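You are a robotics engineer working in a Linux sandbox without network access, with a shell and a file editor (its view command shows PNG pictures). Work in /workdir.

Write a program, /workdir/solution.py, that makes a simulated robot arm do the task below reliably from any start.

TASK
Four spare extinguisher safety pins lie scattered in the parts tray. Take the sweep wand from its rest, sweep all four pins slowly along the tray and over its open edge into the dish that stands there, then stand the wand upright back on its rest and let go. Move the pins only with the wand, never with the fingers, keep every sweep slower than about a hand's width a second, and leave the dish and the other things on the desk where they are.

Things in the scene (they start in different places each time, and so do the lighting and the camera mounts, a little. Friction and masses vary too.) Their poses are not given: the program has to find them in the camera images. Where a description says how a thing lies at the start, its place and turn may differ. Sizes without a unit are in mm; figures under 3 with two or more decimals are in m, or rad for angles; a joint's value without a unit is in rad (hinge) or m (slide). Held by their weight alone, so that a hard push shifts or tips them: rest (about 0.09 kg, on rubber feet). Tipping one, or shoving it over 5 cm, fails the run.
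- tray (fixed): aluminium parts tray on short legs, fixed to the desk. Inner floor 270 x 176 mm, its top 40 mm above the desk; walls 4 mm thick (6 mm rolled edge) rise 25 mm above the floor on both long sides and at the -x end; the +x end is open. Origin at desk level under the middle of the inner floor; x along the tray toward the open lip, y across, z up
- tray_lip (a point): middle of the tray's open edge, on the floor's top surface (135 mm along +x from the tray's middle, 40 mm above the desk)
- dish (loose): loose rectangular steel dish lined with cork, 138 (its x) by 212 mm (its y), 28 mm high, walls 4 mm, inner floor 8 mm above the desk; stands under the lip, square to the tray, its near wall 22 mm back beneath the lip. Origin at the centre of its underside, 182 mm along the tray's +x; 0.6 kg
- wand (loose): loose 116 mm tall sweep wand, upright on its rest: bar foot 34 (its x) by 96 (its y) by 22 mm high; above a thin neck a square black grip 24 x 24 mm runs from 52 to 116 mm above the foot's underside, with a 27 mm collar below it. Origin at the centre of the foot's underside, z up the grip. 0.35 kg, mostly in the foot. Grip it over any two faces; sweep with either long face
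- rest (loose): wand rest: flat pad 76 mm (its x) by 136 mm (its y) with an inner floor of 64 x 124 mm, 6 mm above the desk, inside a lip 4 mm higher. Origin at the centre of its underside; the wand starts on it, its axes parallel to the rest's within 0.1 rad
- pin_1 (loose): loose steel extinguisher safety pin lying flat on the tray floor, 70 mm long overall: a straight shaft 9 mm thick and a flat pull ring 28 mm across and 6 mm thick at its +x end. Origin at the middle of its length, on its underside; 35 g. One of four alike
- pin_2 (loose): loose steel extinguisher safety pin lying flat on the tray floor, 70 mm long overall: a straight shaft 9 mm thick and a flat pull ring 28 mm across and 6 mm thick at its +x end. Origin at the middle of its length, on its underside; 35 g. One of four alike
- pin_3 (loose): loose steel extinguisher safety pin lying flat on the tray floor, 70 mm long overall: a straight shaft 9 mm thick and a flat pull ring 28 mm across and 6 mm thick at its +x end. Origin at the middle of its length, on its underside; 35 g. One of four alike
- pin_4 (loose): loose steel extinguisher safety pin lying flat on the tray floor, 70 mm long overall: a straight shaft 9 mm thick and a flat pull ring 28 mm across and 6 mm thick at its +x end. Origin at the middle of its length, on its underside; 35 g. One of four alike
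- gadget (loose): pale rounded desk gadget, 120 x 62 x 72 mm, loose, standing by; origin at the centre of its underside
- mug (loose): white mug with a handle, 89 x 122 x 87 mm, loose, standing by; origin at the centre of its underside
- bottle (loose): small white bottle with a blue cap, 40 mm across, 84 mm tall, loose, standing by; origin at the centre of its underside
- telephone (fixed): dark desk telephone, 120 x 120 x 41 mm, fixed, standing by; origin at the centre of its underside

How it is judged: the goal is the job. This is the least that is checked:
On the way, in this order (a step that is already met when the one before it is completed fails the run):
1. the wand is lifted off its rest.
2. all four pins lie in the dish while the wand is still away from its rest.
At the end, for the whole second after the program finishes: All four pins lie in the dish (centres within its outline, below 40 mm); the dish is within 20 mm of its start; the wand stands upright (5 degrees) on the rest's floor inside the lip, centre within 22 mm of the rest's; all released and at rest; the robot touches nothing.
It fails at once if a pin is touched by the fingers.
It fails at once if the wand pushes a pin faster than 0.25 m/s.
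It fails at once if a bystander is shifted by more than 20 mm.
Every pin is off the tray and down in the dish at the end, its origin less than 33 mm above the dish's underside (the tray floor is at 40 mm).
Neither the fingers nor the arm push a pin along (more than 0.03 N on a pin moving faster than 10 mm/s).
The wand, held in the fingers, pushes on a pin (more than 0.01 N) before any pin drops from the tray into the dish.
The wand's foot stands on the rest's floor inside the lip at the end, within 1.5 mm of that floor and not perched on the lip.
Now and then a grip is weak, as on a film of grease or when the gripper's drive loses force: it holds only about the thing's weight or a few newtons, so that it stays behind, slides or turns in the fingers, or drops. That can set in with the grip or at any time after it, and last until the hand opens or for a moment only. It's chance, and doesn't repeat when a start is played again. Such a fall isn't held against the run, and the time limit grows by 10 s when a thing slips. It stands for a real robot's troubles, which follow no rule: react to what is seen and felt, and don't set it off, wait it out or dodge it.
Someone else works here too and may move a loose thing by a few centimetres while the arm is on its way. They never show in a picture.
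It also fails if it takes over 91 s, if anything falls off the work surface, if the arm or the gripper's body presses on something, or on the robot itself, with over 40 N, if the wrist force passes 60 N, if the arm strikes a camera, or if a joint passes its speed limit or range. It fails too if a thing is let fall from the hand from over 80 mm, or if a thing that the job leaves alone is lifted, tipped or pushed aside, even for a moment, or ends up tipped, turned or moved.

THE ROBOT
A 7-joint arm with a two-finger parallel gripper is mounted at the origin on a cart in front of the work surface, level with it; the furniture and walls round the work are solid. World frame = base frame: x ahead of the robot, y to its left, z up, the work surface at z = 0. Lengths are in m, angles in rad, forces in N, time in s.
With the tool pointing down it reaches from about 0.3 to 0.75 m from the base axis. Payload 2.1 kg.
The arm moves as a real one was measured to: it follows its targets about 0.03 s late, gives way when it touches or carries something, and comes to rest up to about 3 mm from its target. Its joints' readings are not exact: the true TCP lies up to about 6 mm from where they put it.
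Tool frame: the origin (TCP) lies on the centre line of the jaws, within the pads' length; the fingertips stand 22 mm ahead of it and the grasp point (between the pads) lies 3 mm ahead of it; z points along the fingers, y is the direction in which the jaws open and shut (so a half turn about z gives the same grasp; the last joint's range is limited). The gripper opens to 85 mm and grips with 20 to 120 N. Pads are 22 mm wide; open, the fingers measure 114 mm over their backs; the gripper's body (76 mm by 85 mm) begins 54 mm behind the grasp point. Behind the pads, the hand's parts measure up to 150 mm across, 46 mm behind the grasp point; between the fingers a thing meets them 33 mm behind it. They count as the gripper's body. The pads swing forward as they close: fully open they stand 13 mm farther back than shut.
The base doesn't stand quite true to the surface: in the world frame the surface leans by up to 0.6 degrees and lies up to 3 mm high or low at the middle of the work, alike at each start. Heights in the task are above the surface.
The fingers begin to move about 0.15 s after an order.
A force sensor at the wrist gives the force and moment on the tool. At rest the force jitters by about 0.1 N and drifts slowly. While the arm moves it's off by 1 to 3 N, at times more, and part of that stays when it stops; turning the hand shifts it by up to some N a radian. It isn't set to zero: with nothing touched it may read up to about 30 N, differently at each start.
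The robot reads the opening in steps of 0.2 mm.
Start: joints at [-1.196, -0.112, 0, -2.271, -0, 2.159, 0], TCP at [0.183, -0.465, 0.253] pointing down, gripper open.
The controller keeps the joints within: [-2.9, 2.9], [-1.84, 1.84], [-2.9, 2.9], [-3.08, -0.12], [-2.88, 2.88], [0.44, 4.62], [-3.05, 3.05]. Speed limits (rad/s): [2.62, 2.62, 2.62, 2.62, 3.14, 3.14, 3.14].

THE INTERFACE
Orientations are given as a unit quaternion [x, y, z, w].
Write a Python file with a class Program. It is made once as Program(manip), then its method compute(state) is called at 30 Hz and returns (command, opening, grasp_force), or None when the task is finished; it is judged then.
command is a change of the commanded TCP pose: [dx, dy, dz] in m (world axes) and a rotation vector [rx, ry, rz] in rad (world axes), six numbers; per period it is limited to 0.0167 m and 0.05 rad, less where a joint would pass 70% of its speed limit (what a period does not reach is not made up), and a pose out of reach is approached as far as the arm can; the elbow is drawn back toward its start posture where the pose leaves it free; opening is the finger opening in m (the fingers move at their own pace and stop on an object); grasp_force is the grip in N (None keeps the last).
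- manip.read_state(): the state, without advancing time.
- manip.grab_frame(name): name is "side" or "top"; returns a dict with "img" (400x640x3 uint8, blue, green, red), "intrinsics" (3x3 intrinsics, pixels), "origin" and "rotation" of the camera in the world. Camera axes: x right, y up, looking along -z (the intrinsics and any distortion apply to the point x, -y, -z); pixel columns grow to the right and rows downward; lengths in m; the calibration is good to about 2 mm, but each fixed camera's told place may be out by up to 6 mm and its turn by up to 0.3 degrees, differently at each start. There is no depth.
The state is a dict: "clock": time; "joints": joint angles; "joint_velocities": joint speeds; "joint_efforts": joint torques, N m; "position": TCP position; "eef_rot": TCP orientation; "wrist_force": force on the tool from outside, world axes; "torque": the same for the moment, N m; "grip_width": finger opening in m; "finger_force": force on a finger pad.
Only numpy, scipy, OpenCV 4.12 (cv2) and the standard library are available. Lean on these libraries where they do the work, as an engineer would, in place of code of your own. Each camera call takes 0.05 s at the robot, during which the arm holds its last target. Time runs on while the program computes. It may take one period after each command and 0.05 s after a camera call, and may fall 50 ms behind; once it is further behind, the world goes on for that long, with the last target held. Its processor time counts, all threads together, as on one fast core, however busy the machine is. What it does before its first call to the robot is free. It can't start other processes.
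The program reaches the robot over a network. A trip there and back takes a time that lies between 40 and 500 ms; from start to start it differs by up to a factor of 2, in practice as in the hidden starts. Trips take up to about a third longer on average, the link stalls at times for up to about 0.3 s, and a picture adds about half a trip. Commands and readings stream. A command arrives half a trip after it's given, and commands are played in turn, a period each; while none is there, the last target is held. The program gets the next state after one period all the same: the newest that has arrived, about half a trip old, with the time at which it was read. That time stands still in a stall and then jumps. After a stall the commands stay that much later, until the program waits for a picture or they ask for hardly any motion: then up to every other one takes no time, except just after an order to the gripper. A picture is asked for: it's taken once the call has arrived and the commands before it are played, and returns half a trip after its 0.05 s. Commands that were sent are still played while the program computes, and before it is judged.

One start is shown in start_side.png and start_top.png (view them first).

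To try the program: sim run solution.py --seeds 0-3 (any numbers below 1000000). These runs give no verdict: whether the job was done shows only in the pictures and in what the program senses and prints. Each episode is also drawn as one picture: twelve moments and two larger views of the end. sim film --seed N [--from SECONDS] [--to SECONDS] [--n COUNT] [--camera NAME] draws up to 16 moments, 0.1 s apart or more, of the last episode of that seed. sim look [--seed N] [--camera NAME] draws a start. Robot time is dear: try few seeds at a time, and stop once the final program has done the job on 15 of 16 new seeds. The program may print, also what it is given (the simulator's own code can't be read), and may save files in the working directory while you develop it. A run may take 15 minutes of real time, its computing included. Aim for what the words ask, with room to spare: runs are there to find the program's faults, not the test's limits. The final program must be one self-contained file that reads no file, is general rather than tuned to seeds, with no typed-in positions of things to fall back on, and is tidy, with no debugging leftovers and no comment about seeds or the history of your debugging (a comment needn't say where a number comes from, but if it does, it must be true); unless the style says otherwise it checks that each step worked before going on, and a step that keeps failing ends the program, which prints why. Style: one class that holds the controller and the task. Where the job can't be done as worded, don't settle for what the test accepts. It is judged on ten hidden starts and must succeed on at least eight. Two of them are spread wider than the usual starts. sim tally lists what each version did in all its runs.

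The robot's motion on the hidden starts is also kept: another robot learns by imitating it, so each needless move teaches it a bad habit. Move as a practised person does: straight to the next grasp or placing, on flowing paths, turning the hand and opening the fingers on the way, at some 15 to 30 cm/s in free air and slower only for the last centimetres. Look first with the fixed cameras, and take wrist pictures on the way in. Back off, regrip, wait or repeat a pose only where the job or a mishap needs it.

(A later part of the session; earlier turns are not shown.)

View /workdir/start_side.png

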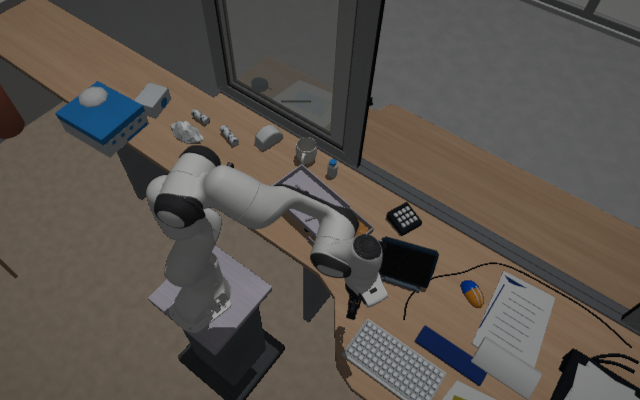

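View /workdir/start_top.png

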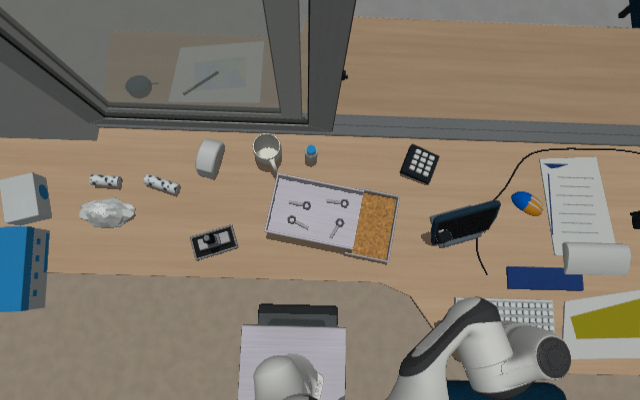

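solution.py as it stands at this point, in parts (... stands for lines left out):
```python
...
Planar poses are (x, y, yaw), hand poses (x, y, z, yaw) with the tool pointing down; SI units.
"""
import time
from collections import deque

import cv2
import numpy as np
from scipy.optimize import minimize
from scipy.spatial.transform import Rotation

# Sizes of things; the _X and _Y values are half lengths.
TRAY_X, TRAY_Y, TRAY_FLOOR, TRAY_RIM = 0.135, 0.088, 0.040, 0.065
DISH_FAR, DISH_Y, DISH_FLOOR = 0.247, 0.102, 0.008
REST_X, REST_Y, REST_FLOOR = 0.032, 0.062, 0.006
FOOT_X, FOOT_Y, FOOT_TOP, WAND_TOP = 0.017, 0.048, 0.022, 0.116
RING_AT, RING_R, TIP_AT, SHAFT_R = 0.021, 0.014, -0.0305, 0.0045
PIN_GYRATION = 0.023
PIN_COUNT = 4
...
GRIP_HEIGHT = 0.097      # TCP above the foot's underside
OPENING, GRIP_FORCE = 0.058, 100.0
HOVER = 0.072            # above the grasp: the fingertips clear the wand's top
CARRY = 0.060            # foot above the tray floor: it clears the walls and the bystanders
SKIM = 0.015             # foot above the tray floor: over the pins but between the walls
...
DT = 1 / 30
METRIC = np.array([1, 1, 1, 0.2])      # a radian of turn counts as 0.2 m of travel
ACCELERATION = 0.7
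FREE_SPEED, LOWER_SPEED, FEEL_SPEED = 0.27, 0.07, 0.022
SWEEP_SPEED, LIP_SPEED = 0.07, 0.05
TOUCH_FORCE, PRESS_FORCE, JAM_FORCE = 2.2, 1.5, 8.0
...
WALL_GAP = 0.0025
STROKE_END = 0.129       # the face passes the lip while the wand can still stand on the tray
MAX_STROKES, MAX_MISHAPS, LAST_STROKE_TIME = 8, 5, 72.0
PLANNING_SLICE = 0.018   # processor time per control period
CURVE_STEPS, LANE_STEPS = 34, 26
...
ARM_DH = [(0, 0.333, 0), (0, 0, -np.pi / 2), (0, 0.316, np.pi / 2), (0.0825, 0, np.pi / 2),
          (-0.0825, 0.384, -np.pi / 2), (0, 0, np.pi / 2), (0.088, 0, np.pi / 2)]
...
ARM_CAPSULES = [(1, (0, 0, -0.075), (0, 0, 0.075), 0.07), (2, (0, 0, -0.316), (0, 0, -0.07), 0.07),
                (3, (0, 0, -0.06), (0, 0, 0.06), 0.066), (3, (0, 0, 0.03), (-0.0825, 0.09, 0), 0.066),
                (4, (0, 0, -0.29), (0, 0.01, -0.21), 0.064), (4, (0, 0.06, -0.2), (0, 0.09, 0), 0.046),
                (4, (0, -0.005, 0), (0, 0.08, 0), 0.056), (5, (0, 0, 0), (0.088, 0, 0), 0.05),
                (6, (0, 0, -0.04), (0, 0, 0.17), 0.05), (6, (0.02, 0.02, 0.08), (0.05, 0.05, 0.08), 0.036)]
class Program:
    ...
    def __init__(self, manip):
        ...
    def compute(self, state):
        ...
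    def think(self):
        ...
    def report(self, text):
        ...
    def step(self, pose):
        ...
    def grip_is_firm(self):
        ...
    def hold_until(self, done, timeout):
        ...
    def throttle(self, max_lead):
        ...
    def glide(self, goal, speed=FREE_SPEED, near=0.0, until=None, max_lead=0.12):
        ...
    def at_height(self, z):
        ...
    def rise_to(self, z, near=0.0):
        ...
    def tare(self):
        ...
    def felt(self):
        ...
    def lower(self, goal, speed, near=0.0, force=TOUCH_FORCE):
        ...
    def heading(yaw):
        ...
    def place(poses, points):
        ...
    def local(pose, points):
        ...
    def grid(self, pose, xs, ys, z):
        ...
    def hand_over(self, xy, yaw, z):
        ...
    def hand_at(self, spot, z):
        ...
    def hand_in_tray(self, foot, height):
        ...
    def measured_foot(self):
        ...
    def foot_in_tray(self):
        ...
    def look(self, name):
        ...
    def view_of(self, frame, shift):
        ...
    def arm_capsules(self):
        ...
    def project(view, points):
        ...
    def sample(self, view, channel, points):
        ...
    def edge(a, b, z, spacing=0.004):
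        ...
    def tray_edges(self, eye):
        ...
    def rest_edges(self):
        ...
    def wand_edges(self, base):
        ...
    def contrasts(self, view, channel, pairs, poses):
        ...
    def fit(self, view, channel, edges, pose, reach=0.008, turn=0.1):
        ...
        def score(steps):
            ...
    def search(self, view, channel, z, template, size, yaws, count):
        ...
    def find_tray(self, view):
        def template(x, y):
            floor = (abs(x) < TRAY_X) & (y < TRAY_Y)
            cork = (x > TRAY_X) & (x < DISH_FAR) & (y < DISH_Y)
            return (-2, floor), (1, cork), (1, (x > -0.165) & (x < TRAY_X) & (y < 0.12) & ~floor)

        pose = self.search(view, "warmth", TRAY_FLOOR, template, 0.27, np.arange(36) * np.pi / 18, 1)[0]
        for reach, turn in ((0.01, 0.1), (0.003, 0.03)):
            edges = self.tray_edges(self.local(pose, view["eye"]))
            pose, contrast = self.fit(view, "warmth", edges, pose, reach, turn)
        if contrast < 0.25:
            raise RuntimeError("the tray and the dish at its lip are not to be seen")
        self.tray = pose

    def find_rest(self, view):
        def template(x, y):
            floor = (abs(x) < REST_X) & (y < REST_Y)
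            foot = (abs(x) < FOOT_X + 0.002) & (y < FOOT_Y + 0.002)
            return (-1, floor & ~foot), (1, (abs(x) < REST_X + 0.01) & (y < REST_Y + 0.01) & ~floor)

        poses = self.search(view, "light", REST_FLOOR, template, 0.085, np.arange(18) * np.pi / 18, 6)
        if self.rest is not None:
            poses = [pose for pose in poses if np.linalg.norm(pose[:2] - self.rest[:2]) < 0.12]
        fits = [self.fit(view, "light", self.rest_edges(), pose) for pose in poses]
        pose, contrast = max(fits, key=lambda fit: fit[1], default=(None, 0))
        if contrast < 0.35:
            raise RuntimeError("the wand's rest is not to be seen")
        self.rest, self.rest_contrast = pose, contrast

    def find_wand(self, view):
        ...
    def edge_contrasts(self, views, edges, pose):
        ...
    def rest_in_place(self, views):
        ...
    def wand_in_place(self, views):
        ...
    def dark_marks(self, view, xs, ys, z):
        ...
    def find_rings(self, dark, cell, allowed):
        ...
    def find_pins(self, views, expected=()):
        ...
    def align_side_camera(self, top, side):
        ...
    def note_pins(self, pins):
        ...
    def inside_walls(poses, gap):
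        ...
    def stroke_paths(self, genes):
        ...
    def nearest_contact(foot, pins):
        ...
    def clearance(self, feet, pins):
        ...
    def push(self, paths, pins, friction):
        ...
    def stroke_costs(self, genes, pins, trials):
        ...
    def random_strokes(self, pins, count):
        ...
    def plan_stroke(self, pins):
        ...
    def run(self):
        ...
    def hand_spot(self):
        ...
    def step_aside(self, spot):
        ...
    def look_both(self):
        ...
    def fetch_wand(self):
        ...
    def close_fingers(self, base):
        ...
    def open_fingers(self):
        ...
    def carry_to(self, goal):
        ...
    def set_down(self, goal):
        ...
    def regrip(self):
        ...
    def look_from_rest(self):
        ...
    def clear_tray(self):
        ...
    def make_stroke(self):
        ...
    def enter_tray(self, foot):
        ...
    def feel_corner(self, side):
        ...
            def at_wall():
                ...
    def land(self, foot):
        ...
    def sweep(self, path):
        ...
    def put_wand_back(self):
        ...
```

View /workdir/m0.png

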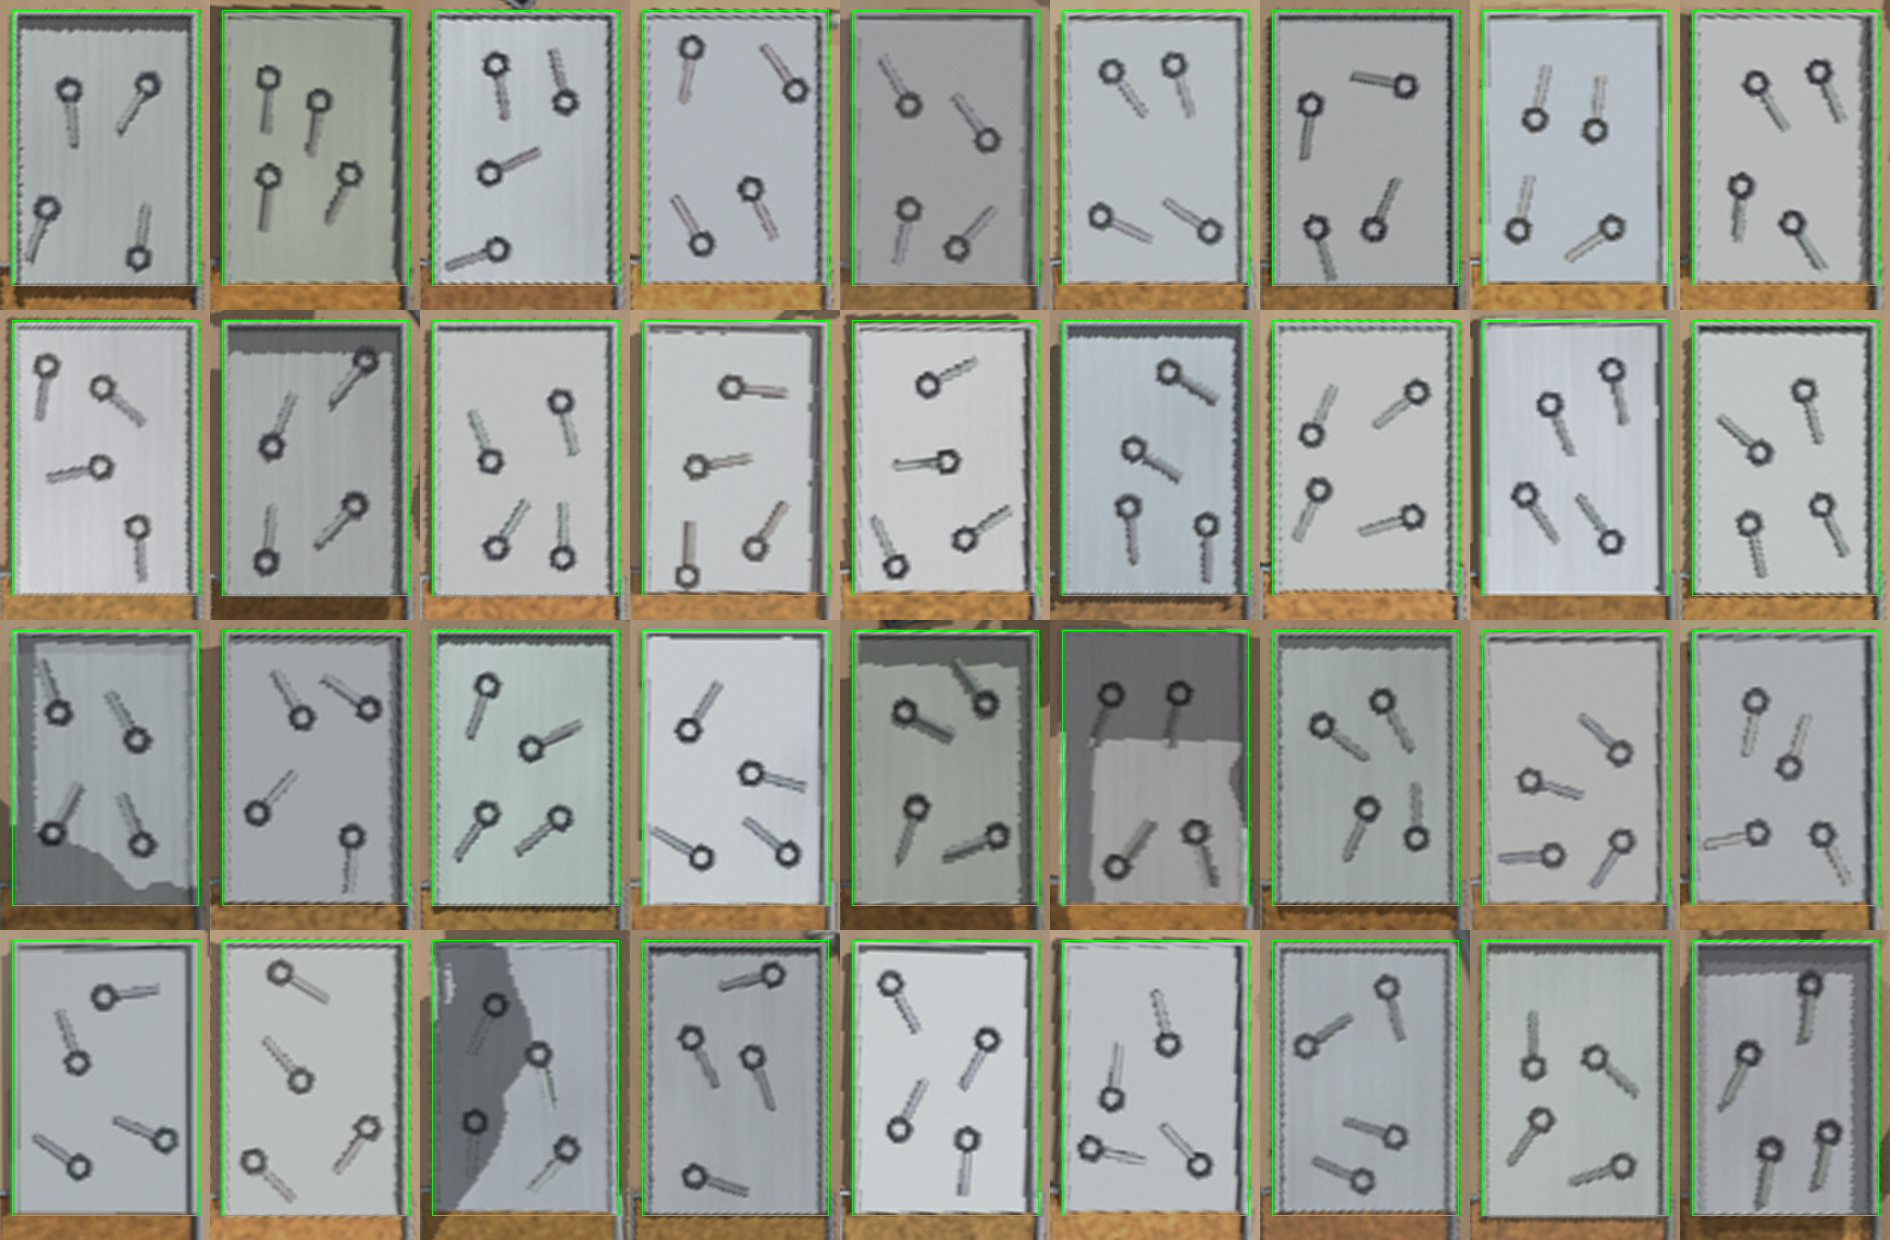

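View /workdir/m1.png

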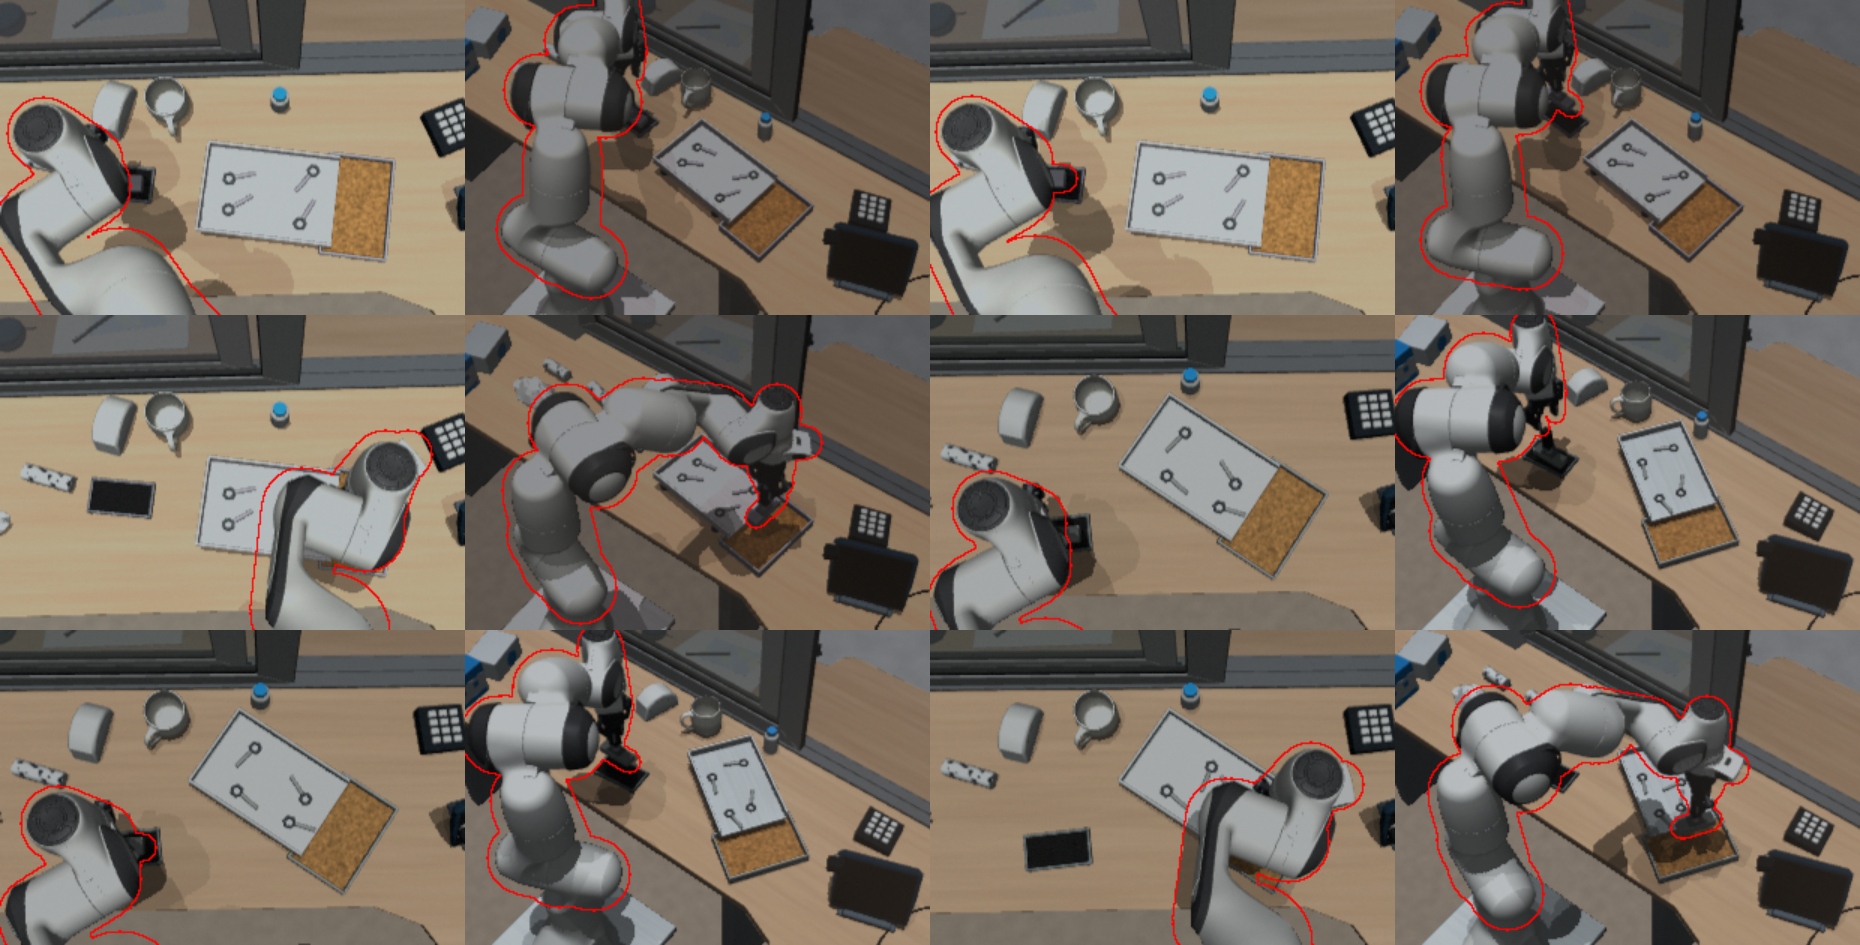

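```bash
cd /workdir; python3 - <<'E'
s=open('solution.py').read()
a=s.index("        for reach, turn in ((0.01, 0.1)");b=s.index("    def find_rest")
s=s[:a]+'''        edges = self.tray_edges(self.local(pose, view["eye"]))
        pose, contrast = self.fit(view, "warmth", edges, pose, 0.01)
        if contrast < 0.25:
            raise RuntimeError("the tray and the dish at its lip are not to be seen")

        # Measure where each bit of the outline lies, and fit the pose to that. The last two
        # unknowns take up an outline that looks a little too long or too wide.
        pairs, shifts = np.concatenate(edges, 1), np.linspace(-0.006, 0.006, 25)
        middle, normal = pairs.mean(0), (pairs[0] - pairs[1]) / 0.006
        profile = np.array([self.contrasts(view, "warmth", pairs + shift * normal, pose[None])[0][0]
                            for shift in shifts])
        weight = np.maximum(profile - 0.6 * profile.max(0), 0) + 1e-9
        found = shifts @ weight / weight.sum(0)
        lever = middle[:, 0] * normal[:, 1] - middle[:, 1] * normal[:, 0]
        model = np.c_[normal[:, :2], lever, abs(normal[:, :2])]
        dx, dy, turn = least_squares(lambda p: model @ p - found, np.zeros(5), loss="soft_l1", f_scale=0.001).x[:3]
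        self.tray = np.r_[self.place(pose, np.array([[dx, dy, 0]]))[0, :2], pose[2] + turn]

'''+s[b:]
s=s.replace("import minimize","import least_squares, minimize")
open('solution.py','w').write(s)
E
python3 t2.py | head -1
cat > dbg.py <<'E'
import sys; sys.path.insert(0,'/workdir')
import solution, pickle, os, time, numpy as np
np.set_printoptions(precision=1,suppress=True,linewidth=200)
class Program(solution.Program):
    def __init__(s,m):
        super().__init__(m); s.log=[];s.pics=[];s.plans=[];s.key=None;s.last=None
    def look(s,name):
        fr=s.manip.grab_frame(name); s.state=s.manip.read_state(); s.velocity=np.zeros(4)
        s.pics.append((name,fr,s.state,s.holding,s.side_shift.copy()))
        return s.view_of(fr,s.side_shift*(name=='side'))
    def land(s,foot):
        f=s.floor;r=yield from super().land(foot)
        s.report(f'land {r} at {foot*[1e3,1e3,57.3]} got {s.foot_in_tray()*1e3} floor {1e3*(s.floor-f):.1f} off {s.offsets*1e3}')
        return r
    def sweep(s,path):
        s.plans.append((path,s.stroke[1],s.lastpins));return (yield from super().sweep(path))
    def note_pins(s,p):
        s.lastpins=p;super().note_pins(p)
    def compute(s,st):
        t=time.process_time();r=super().compute(st)
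        g=s.task;n=[]
        while g is not None and g.gi_frame is not None: n.append(g.gi_code.co_name);g=g.gi_yieldfrom
        s.log.append(('/'.join(n[1:-1]),s.state,s.pose.copy(),s.felt() if len(s.forces)>1 else np.zeros(3),s.foot_in_tray() if s.tray is not None else np.zeros(2),s.floor,time.process_time()-t))
        if r is None:
            k='r%04d'%int(s.tray[0]*1e4);print(k)
            pickle.dump(dict(log=s.log,pics=s.pics,plans=s.plans,tray=s.tray,rest=s.rest),open(f'/workdir/data/{k}.pkl','wb'))
        return r
E
sim run dbg.py --seeds 4-5
```

View /workdir/m0.png

```text
[0.183 4.    0.404 0.676 0.761 0.    0.    0.   ] [0.246 4.    0.668 0.981 1.079 0.007 0.008 0.113]
seed 4: ran (47.68 s, 0.29 s of it while the program computed)
  peaks (forces smoothed over 0.04 s; joint_speed as a share of its limit): {'wrist_N': 12.04, 'joint_speed': 0.45}
  printed:
     14.8 s  land True at [-82.8  63.  -83.3] got [-82.1  61.2] floor 1.0 off [ 6.1  1.6 -3.1]
     21.3 s  stroke 1: 1 pin(s) left on the tray
     24.0 s  land True at [-66.  -37.5   0. ] got [-65.5 -37.4] floor 0.5 off [ 6.1  1.6 -3.1]
     28.4 s  stroke 2: 0 pin(s) left on the tray
     35.6 s  land True at [50.8 27.6  3.2] got [50.9 26.7] floor 0.6 off [ 6.1  1.6 -3.1]
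     39.3 s  stroke 3: 0 pin(s) left on the tray
     46.3 s  done: the tray is clear and the wand stands on its rest
    r4874
seed 5: ran (38.57 s, 0.12 s of it while the program computed)
  peaks (forces smoothed over 0.04 s; joint_speed as a share of its limit): {'wrist_N': 8.2, 'joint_speed': 0.46}
  printed:
     14.0 s  land True at [-82.7   4.  -82.7] got [-82.6   2.2] floor 0.5 off [-1.   3.7 -4.3]
     20.3 s  stroke 1: 2 pin(s) left on the tray
     24.1 s  land True at [-81.7  -7.7  75.1] got [-80.7  -8.2] floor 0.9 off [-1.   3.7 -4.3]
     30.3 s  stroke 2: 0 pin(s) left on the tray
     37.2 s  done: the tray is clear and the wand stands on its rest
    r5145
seed 4 drawn, picture: /workdir/pics/film_16_4.png
seed 5 drawn, picture: /workdir/pics/film_16_5.png
2 run
```

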